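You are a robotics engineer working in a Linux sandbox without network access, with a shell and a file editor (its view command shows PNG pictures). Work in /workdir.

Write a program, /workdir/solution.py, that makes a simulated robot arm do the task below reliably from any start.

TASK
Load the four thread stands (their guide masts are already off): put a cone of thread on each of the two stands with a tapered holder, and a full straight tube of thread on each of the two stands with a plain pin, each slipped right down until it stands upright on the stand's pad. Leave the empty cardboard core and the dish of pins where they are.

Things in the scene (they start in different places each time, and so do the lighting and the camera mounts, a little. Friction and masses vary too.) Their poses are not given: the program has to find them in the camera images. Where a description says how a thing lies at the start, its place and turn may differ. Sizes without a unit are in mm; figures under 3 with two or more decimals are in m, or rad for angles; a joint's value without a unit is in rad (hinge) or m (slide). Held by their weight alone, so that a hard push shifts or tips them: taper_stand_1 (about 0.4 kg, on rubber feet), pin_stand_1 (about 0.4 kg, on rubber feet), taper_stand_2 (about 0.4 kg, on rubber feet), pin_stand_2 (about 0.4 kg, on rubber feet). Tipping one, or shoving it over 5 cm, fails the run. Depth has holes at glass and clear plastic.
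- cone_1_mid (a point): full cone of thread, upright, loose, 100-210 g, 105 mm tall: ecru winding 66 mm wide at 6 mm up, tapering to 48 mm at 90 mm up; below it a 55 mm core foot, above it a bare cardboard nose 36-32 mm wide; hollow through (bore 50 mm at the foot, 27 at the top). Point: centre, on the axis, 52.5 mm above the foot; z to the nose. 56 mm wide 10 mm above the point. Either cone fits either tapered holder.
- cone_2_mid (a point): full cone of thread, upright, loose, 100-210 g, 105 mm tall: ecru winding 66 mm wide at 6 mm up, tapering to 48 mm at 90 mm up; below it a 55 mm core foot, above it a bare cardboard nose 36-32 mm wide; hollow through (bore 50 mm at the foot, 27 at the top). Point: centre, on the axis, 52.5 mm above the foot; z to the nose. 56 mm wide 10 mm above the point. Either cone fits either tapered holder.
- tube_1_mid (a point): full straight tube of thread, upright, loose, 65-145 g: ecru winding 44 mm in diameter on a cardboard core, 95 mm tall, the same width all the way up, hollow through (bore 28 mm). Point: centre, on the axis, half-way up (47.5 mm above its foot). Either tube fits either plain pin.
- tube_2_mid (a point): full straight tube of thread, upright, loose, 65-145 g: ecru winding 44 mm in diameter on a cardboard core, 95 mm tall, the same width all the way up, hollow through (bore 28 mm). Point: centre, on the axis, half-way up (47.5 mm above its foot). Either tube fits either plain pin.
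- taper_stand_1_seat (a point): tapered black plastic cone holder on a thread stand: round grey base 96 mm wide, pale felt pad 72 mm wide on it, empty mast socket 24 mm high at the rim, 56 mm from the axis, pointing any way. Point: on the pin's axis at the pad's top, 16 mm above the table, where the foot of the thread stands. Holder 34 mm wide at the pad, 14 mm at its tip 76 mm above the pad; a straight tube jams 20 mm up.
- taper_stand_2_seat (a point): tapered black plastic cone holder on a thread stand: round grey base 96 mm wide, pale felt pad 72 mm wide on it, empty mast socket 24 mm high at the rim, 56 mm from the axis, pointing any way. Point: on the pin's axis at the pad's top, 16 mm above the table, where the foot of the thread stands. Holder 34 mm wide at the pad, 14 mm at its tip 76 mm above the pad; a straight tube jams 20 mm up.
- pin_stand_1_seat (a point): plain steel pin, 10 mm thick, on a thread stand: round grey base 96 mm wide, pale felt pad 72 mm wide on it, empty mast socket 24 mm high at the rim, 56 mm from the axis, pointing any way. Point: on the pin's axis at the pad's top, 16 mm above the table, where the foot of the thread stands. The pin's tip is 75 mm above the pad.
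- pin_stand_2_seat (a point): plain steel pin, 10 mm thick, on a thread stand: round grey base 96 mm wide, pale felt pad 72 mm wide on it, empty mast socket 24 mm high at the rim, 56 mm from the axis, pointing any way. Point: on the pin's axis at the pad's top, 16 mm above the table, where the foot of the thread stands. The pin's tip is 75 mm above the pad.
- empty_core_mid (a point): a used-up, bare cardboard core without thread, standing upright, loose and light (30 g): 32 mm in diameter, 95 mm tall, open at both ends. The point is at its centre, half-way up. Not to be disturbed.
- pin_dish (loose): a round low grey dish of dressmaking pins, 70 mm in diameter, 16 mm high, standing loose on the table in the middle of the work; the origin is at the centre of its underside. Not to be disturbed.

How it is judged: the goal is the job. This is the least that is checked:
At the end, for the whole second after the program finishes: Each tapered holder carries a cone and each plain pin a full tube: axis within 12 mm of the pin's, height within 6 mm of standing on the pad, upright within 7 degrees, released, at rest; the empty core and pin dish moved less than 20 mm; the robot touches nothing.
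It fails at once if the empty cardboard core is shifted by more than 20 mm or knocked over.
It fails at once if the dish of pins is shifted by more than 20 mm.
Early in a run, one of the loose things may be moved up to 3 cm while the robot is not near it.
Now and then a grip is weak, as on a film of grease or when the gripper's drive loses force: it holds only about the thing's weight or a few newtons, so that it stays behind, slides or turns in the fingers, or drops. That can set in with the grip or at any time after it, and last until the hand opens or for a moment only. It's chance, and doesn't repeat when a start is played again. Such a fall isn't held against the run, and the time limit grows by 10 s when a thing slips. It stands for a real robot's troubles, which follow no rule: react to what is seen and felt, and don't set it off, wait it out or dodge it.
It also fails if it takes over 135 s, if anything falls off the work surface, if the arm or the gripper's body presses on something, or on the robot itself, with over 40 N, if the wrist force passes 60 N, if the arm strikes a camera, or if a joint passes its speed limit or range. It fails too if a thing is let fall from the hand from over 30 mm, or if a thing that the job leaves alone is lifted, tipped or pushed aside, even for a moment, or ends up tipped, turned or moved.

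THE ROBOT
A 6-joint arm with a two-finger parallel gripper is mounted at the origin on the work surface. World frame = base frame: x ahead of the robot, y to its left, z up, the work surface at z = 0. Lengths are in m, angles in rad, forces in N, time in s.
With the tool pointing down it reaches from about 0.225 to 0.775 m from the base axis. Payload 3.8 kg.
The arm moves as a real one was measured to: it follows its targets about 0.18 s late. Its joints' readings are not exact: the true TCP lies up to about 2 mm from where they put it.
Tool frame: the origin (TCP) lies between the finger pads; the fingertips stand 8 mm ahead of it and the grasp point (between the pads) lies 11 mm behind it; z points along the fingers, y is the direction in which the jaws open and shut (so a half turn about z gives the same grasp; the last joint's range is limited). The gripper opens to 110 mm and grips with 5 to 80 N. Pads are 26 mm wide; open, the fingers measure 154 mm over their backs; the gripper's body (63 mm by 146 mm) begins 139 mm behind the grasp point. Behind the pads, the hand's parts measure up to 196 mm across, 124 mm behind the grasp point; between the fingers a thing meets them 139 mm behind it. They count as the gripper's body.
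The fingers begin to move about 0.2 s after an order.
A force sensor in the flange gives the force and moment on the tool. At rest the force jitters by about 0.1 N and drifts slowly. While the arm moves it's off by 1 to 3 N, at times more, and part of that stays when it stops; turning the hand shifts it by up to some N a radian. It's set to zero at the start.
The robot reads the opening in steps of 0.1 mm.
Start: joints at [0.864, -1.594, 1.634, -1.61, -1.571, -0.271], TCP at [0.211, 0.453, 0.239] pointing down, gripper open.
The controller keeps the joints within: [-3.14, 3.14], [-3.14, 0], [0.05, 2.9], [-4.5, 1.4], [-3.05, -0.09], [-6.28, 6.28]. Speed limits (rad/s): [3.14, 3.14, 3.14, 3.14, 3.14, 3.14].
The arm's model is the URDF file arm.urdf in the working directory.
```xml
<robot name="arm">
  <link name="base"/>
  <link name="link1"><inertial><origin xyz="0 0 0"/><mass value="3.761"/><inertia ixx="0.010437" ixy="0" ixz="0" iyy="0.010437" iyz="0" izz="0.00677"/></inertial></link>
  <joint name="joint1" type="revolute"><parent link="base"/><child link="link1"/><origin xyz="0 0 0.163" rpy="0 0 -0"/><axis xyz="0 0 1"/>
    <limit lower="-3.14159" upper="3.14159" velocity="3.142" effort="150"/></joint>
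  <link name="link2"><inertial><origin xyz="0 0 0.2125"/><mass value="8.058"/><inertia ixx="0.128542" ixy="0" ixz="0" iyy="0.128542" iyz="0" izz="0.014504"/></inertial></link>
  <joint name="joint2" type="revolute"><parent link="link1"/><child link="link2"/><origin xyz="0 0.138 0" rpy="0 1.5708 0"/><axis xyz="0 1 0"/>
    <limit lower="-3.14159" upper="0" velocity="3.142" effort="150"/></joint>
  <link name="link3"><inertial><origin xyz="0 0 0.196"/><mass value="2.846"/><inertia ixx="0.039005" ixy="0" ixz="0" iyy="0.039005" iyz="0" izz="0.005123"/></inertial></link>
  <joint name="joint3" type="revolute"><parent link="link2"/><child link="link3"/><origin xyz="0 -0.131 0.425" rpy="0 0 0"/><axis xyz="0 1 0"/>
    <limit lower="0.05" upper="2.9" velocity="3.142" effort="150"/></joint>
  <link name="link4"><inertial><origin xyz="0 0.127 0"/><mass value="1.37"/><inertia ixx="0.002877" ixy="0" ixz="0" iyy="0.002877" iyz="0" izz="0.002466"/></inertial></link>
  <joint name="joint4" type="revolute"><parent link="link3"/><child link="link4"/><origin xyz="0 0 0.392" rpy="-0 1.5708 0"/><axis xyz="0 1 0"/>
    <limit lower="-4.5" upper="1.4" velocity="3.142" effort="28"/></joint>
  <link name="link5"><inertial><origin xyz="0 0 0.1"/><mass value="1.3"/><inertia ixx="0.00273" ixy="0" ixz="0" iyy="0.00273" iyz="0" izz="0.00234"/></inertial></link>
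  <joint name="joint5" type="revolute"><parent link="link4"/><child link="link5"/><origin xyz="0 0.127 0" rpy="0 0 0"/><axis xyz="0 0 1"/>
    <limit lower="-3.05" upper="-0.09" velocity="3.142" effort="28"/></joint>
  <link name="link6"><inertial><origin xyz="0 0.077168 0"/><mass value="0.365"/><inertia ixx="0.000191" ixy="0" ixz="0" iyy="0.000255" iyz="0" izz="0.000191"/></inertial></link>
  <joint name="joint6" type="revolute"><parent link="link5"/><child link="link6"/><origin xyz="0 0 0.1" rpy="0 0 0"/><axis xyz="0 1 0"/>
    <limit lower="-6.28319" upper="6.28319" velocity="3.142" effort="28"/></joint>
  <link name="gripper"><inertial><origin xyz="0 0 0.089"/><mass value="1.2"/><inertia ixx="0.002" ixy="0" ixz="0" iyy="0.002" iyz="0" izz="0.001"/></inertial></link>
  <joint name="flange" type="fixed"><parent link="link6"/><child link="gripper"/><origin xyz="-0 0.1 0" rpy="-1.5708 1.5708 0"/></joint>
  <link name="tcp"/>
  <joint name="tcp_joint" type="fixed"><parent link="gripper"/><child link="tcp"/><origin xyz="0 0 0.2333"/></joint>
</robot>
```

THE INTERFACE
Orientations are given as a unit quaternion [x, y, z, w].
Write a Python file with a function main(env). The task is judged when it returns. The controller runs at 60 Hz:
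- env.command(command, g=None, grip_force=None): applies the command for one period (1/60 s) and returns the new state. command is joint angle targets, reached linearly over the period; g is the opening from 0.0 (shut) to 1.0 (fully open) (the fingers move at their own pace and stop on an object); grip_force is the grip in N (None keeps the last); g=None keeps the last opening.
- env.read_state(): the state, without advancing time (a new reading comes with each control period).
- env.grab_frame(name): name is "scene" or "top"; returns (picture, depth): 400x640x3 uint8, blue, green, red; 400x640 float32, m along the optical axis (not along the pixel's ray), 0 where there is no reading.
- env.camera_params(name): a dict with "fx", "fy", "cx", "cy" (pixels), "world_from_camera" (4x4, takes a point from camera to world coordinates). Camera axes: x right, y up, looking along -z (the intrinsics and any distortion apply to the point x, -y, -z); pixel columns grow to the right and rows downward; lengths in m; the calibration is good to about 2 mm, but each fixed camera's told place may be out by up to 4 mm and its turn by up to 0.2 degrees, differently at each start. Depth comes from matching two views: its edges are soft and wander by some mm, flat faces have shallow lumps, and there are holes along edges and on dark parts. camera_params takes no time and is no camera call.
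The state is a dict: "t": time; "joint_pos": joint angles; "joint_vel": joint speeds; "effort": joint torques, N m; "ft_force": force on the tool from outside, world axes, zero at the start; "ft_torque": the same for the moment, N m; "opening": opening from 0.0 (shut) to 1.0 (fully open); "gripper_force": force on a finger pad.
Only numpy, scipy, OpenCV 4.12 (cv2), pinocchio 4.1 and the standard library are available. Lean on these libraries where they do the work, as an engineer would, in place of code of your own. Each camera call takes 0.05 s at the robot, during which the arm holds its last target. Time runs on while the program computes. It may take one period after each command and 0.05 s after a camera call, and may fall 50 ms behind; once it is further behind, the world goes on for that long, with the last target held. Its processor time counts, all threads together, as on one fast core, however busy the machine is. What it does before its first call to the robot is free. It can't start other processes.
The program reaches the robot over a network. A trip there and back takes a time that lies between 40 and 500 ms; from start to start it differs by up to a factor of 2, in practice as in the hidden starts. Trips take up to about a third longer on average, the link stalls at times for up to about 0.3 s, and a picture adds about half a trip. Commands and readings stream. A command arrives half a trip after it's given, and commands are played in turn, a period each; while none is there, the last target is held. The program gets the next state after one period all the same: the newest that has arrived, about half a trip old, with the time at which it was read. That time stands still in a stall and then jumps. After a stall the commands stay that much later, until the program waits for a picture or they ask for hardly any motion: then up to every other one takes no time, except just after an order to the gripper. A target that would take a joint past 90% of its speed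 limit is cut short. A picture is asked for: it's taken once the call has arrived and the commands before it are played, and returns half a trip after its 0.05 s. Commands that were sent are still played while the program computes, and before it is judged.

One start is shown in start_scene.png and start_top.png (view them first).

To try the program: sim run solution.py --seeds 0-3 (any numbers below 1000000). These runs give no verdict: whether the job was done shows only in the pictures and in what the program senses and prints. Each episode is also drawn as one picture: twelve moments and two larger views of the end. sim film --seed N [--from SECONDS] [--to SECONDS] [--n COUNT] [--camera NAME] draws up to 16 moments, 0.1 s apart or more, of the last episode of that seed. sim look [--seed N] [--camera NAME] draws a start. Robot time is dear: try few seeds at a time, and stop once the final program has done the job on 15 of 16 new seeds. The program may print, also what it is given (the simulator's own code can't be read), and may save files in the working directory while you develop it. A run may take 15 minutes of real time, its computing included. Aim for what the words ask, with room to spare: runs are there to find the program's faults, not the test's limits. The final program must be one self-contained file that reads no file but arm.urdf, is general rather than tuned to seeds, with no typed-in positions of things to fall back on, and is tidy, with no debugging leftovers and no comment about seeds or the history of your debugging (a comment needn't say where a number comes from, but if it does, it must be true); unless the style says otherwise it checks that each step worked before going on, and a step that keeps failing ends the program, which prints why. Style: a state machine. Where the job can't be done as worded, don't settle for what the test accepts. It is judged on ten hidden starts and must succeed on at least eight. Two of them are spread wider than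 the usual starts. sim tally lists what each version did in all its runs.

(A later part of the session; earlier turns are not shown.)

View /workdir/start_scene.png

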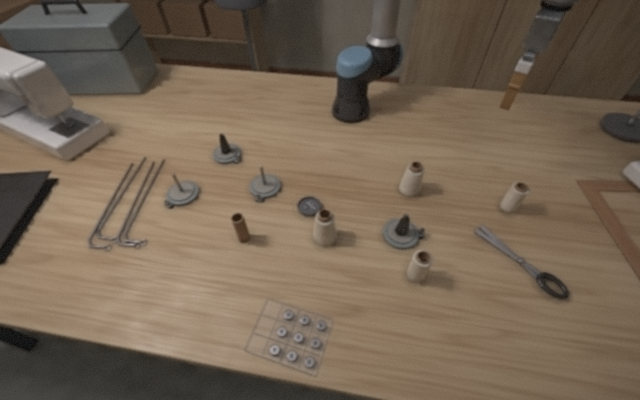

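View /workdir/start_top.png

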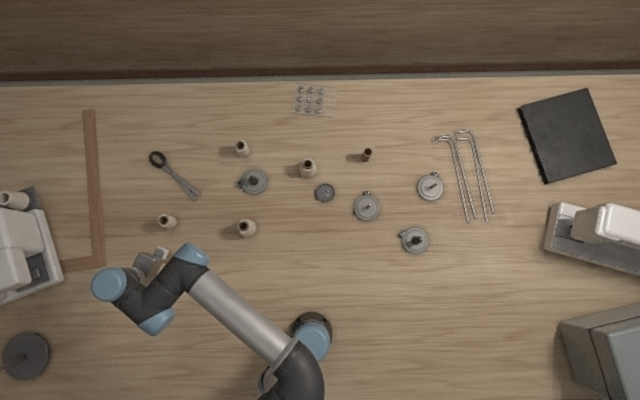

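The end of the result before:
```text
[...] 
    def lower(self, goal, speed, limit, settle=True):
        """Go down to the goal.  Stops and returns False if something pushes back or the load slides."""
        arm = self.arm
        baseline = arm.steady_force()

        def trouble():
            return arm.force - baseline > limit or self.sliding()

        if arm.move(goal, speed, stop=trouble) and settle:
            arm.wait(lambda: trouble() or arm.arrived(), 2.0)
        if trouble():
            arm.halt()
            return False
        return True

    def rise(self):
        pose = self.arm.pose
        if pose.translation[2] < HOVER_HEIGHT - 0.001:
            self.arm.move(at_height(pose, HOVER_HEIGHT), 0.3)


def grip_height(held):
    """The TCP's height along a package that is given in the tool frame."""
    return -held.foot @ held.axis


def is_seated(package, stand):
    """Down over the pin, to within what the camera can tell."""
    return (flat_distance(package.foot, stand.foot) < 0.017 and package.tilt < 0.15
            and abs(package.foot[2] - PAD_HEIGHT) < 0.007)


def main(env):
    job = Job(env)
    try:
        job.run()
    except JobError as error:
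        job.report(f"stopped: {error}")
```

```bash
cd /workdir; sim run solution.py --seeds 100-107 | grep -v "goes to"
```

```text
seed 100: ran (64.55 s, 0.33 s of it while the program computed)
  peaks (forces smoothed over 0.04 s; joint_speed as a share of its limit): {'wrist_N': 21.19, 'joint_speed': 0.65}
  printed:
      14.8 s  seated, 3 mm off the axis
      29.6 s  seated, 1 mm off the axis
      45.0 s  seated, 2 mm off the axis
      63.1 s  seated, 2 mm off the axis
      63.1 s  all four stands are loaded
seed 101: ran (67.41 s, 0.23 s of it while the program computed)
  peaks (forces smoothed over 0.04 s; joint_speed as a share of its limit): {'wrist_N': 18.03, 'joint_speed': 0.64}
  printed:
      17.1 s  seated, 1 mm off the axis
      32.5 s  seated, 1 mm off the axis
      47.5 s  seated, 3 mm off the axis
      65.9 s  seated, 2 mm off the axis
      65.9 s  all four stands are loaded
seed 102: ran (66.53 s, 0.47 s of it while the program computed)
  peaks (forces smoothed over 0.04 s; joint_speed as a share of its limit): {'wrist_N': 20.46, 'joint_speed': 0.61}
  printed:
      16.0 s  seated, 1 mm off the axis
      31.0 s  seated, 2 mm off the axis
      46.8 s  seated, 2 mm off the axis
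      65.0 s  seated, 6 mm off the axis
      65.0 s  all four stands are loaded
seed 103: ran (69.15 s, 0.37 s of it while the program computed)
  peaks (forces smoothed over 0.04 s; joint_speed as a share of its limit): {'wrist_N': 23.86, 'joint_speed': 0.65}
  printed:
      16.2 s  seated, 3 mm off the axis
      32.7 s  seated, 1 mm off the axis
      50.0 s  seated, 3 mm off the axis
      67.7 s  seated, 3 mm off the axis
      67.7 s  all four stands are loaded
seed 104: ran (65.02 s, 0.31 s of it while the program computed)
  peaks (forces smoothed over 0.04 s; joint_speed as a share of its limit): {'wrist_N': 20.14, 'joint_speed': 0.59}
  printed:
      15.3 s  seated, 1 mm off the axis
      31.3 s  seated, 2 mm off the axis
      47.4 s  seated, 1 mm off the axis
      63.5 s  seated, 1 mm off the axis
      63.5 s  all four stands are loaded
seed 105: ran (65.85 s, 0.33 s of it while the program computed)
  peaks (forces smoothed over 0.04 s; joint_speed as a share of its limit): {'wrist_N': 17.81, 'joint_speed': 0.63}
  printed:
      16.5 s  seated, 1 mm off the axis
      31.6 s  seated, 1 mm off the axis
      47.4 s  seated, 3 mm off the axis
      64.3 s  seated, 4 mm off the axis
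      64.3 s  all four stands are loaded
seed 106: ran (63.11 s, 0.37 s of it while the program computed)
  peaks (forces smoothed over 0.04 s; joint_speed as a share of its limit): {'wrist_N': 20.46, 'joint_speed': 0.61}
  printed:
      15.1 s  seated, 1 mm off the axis
      30.4 s  seated, 1 mm off the axis
      45.7 s  seated, 0 mm off the axis
      61.6 s  seated, 1 mm off the axis
      61.6 s  all four stands are loaded
seed 107: ran (70.8 s, 0.33 s of it while the program computed)
  peaks (forces smoothed over 0.04 s; joint_speed as a share of its limit): {'wrist_N': 20.9, 'joint_speed': 0.6}
  printed:
      16.1 s  seated, 2 mm off the axis
      21.8 s  the grip doesn't hold properly
      23.8 s  the package isn't on a stand yet
      38.1 s  seated, 1 mm off the axis
      52.7 s  seated, 1 mm off the axis
      69.3 s  seated, 2 mm off the axis
      69.3 s  all four stands are loaded
seed 100 drawn, picture: /workdir/pics/film_44_100.png
seed 101 drawn, picture: /workdir/pics/film_44_101.png
seed 102 drawn, picture: /workdir/pics/film_44_102.png
seed 103 drawn, picture: /workdir/pics/film_44_103.png
seed 104 drawn, picture: /workdir/pics/film_44_104.png
seed 105 drawn, picture: /workdir/pics/film_44_105.png
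seed 106 drawn, picture: /workdir/pics/film_44_106.png
seed 107 drawn, picture: /workdir/pics/film_44_107.png
8 run
```

```bash
cd /workdir; sim run solution.py --seeds 108-115 | grep -v "goes to"; cat > mo.py <<'E'
import cv2,glob,sys,numpy as np
def f(a,out):
    ims=[]
    for s in a:
        im=cv2.imread(sorted(glob.glob('pics/film_*_%d.png'%s))[-1])[675:]
        t=np.hstack([im[80:300,100:520],im[130:350,650:1150]]);t=cv2.convertScaleAbs(t,alpha=1.2);cv2.putText(t,str(s),(5,20),0,.7,(0,255,255),2);ims.append(t)
    cv2.imwrite(out,np.vstack([np.hstack(ims[i:i+2]) for i in range(0,len(ims),2)]))
f(range(100,116),'pics/ends.png')
E
python3 mo.py; sim tally | tail -4
```

View /workdir/pics/ends.png

```text
seed 108: ran (67.35 s, 0.49 s of it while the program computed)
  peaks (forces smoothed over 0.04 s; joint_speed as a share of its limit): {'wrist_N': 19.93, 'joint_speed': 0.62}
  printed:
      15.8 s  seated, 2 mm off the axis
      31.6 s  seated, 2 mm off the axis
      47.6 s  seated, 2 mm off the axis
      65.9 s  seated, 1 mm off the axis
      65.9 s  all four stands are loaded
seed 109: ran (75.63 s, 0.31 s of it while the program computed)
  peaks (forces smoothed over 0.04 s; joint_speed as a share of its limit): {'wrist_N': 18.01, 'joint_speed': 0.57}
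  printed:
       7.0 s  the grip doesn't hold properly
       9.8 s  the package isn't on a stand yet
      23.6 s  seated, 3 mm off the axis
      38.5 s  seated, 0 mm off the axis
      55.6 s  seated, 3 mm off the axis
      74.2 s  seated, 1 mm off the axis
      74.2 s  all four stands are loaded
seed 110: ran (76.43 s, 0.28 s of it while the program computed)
  peaks (forces smoothed over 0.04 s; joint_speed as a share of its limit): {'wrist_N': 20.84, 'joint_speed': 0.6}
  printed:
      14.9 s  seated, 2 mm off the axis
      30.4 s  seated, 2 mm off the axis
      45.9 s  seated, 3 mm off the axis
      51.6 s  the grip doesn't hold properly
      54.0 s  the package isn't on a stand yet
      58.5 s  the grip doesn't hold properly
      60.4 s  the package isn't on a stand yet
      74.9 s  seated, 2 mm off the axis
      74.9 s  all four stands are loaded
seed 111: ran (71.87 s, 0.48 s of it while the program computed)
  peaks (forces smoothed over 0.04 s; joint_speed as a share of its limit): {'wrist_N': 20.86, 'joint_speed': 0.53}
  printed:
      16.8 s  seated, 3 mm off the axis
      31.8 s  seated, 1 mm off the axis
      47.5 s  seated, 2 mm off the axis
      52.5 s  the grip doesn't hold properly
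      54.5 s  the package isn't on a stand yet
      70.4 s  seated, 1 mm off the axis
      70.4 s  all four stands are loaded
seed 112: ran (74.42 s, 0.27 s of it while the program computed)
  peaks (forces smoothed over 0.04 s; joint_speed as a share of its limit): {'wrist_N': 18.64, 'joint_speed': 0.65}
  printed:
       6.2 s  the grip doesn't hold properly
       8.3 s  the package isn't on a stand yet
      24.6 s  seated, 2 mm off the axis
      40.2 s  seated, 1 mm off the axis
      56.4 s  seated, 2 mm off the axis
      72.9 s  seated, 1 mm off the axis
      72.9 s  all four stands are loaded
seed 113: ran (74.03 s, 0.32 s of it while the program computed)
  peaks (forces smoothed over 0.04 s; joint_speed as a share of its limit): {'wrist_N': 20.93, 'joint_speed': 0.62}
  printed:
      14.9 s  seated, 1 mm off the axis
      31.0 s  seated, 1 mm off the axis
      48.7 s  seated, 1 mm off the axis
      54.3 s  the grip doesn't hold properly
      56.4 s  the package isn't on a stand yet
      72.5 s  seated, 2 mm off the axis
      72.5 s  all four stands are loaded
seed 114: ran (63.93 s, 0.24 s of it while the program computed)
  peaks (forces smoothed over 0.04 s; joint_speed as a share of its limit): {'wrist_N': 19.33, 'joint_speed': 0.54}
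  printed:
      14.4 s  seated, 2 mm off the axis
      29.9 s  seated, 3 mm off the axis
      46.1 s  seated, 2 mm off the axis
      62.5 s  seated, 3 mm off the axis
      62.5 s  all four stands are loaded
seed 115: ran (69.86 s, 0.54 s of it while the program computed)
  peaks (forces smoothed over 0.04 s; joint_speed as a share of its limit): {'wrist_N': 19.59, 'joint_speed': 0.55}
  printed:
      15.2 s  seated, 4 mm off the axis
      20.6 s  the grip doesn't hold properly
      22.9 s  the package isn't on a stand yet
      37.1 s  seated, 2 mm off the axis
      52.3 s  seated, 10 mm off the axis
      68.4 s  seated, 3 mm off the axis
      68.4 s  all four stands are loaded
seed 108 drawn, picture: /workdir/pics/film_52_108.png
seed 109 drawn, picture: /workdir/pics/film_52_109.png
seed 110 drawn, picture: /workdir/pics/film_52_110.png
seed 111 drawn, picture: /workdir/pics/film_52_111.png
seed 112 drawn, picture: /workdir/pics/film_52_112.png
seed 113 drawn, picture: /workdir/pics/film_52_113.png
seed 114 drawn, picture: /workdir/pics/film_52_114.png
seed 115 drawn, picture: /workdir/pics/film_52_115.png
8 run
version 3, dev.py: 6 runs, on seeds 0-5; peak wrist force 34 N, highest fall 0 mm, largest shift of a thing to be left alone 0 mm
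version 4, drop.py: 8 runs, on seeds 6-11; peak wrist force 25 N, highest fall 124 mm, largest shift of a thing to be left alone 8 mm
version 5, drop.py: 8 runs, on seeds 8,11-14; peak wrist force 23 N, highest fall 119 mm, largest shift of a thing to be left alone 2 mm
version 6, solution.py as it stands: 16 runs, on seeds 100-115; peak wrist force 24 N, highest fall 0 mm, largest shift of a thing to be left alone 0 mm
```

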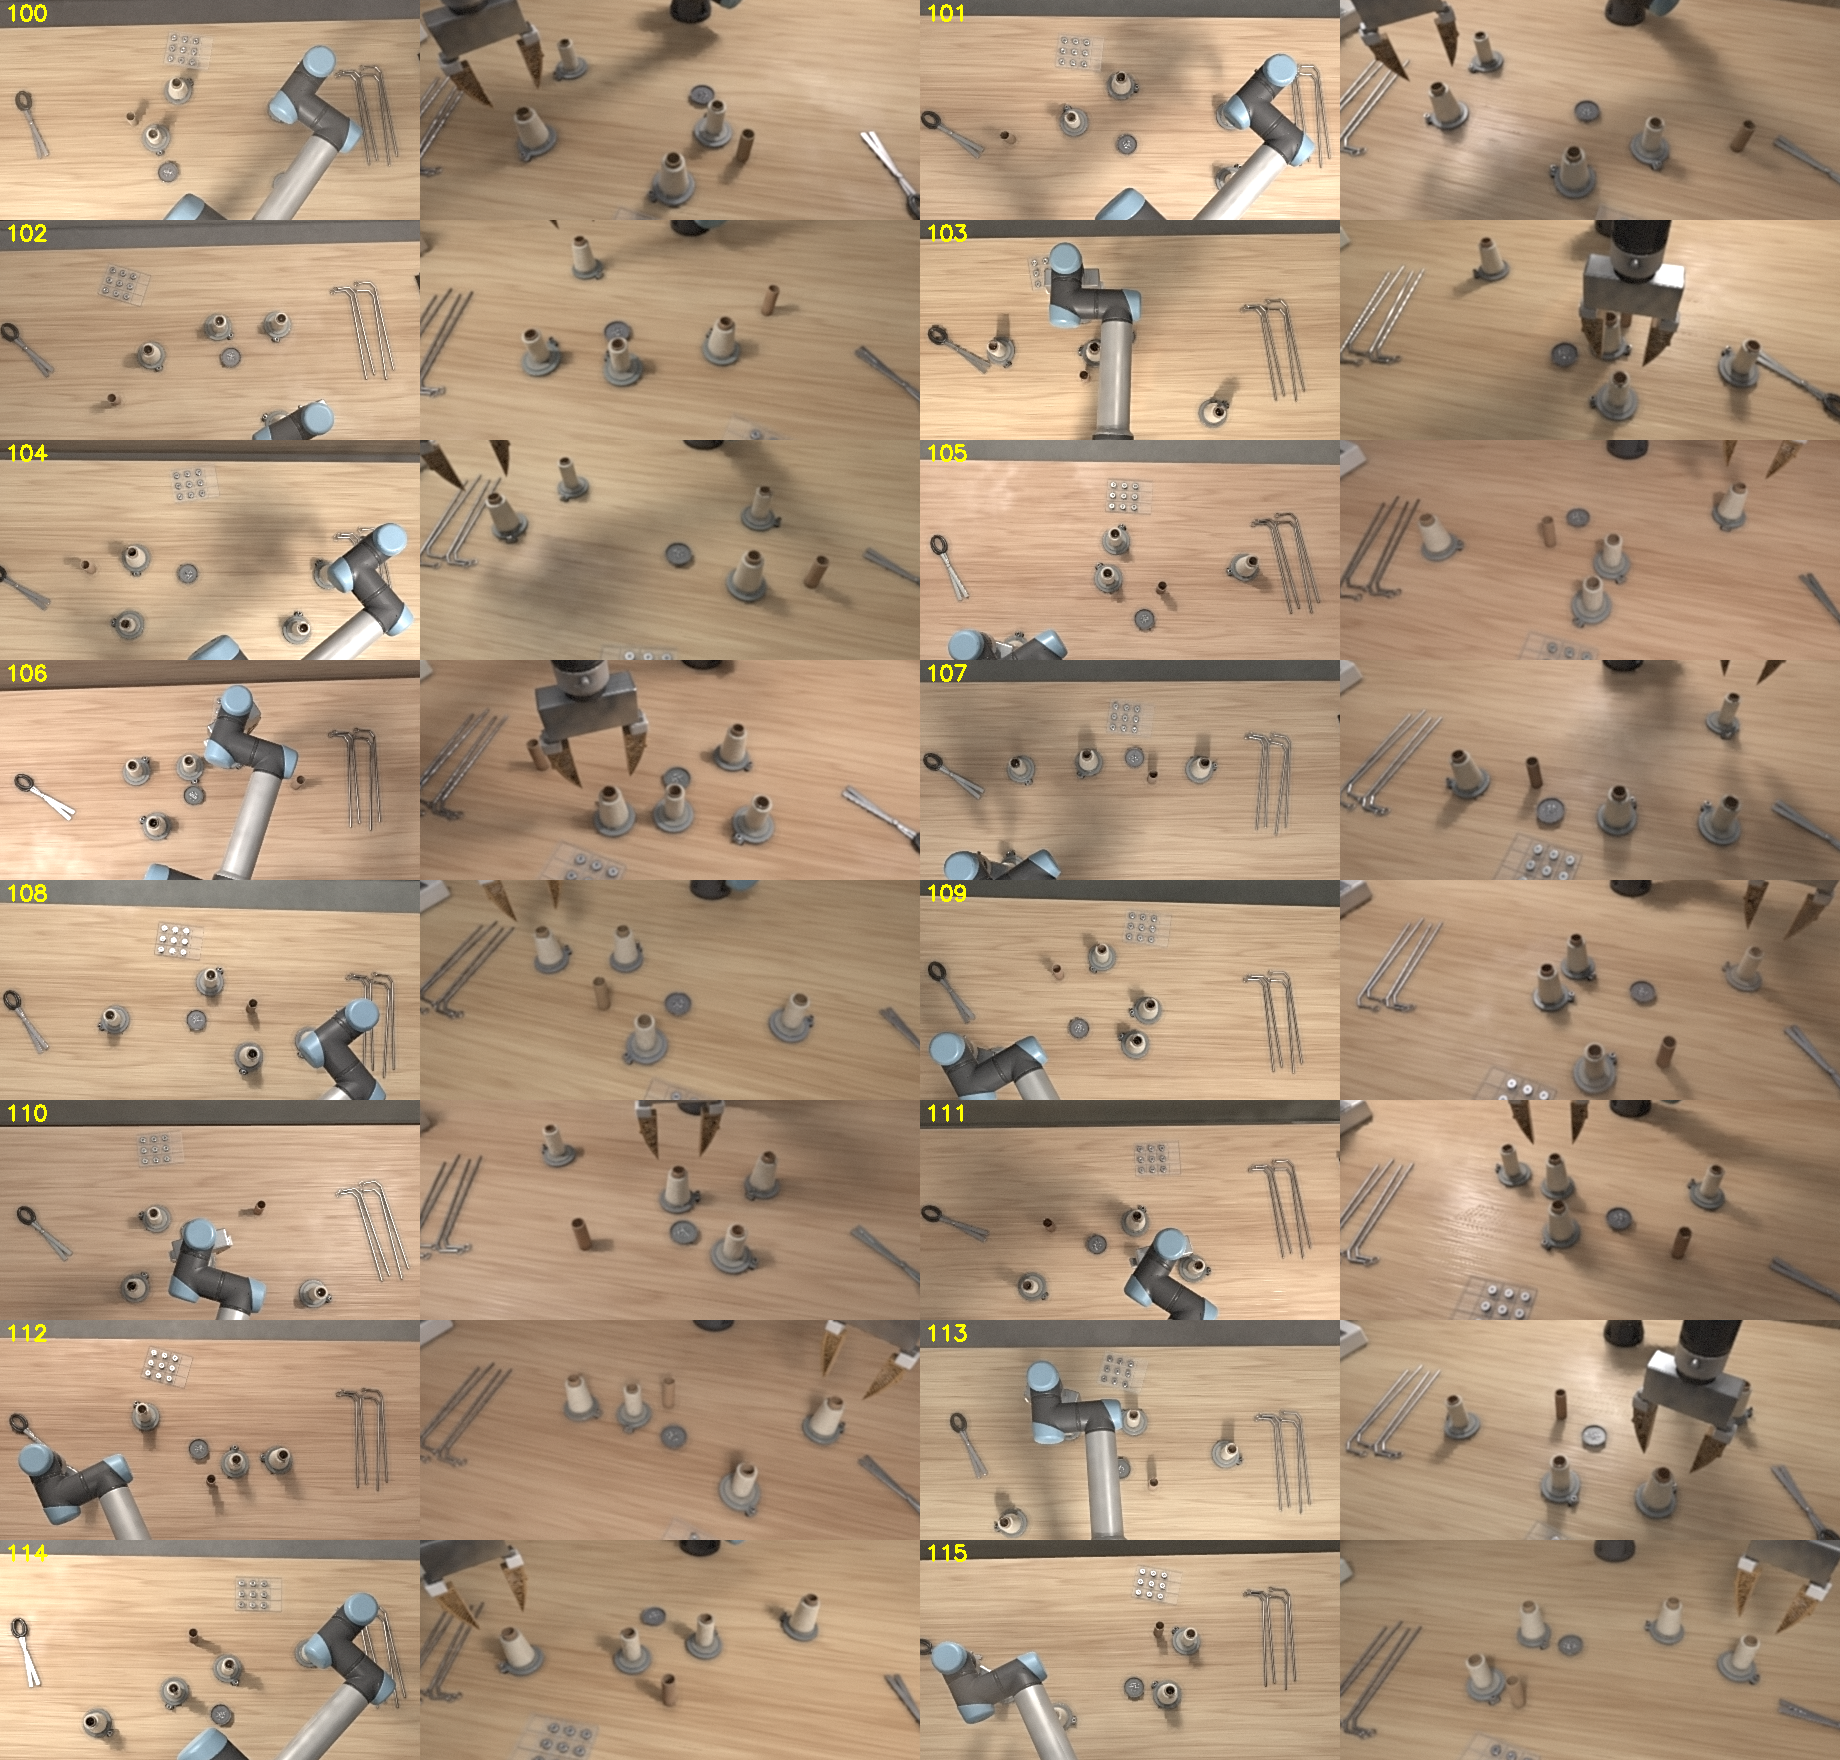

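```bash
cd /workdir; grep -niE "dbg|seed|debug|open\(\"|pickle" solution.py; mkdir -p scratch; mv a.py cap.py dev.py drop.py ed.py ih.py lg.py m.py mo.py p1.py pk.py q.py t?.py v.py data logs scratch/; rm -rf __pycache__; ls; sim tally | tail -1
```

```text
arm.urdf
pics
scratch
solution.py
start_scene.png
start_top.png
version 6, solution.py as it stands: 16 runs, on seeds 100-115; peak wrist force 24 N, highest fall 0 mm, largest shift of a thing to be left alone 0 mm
```

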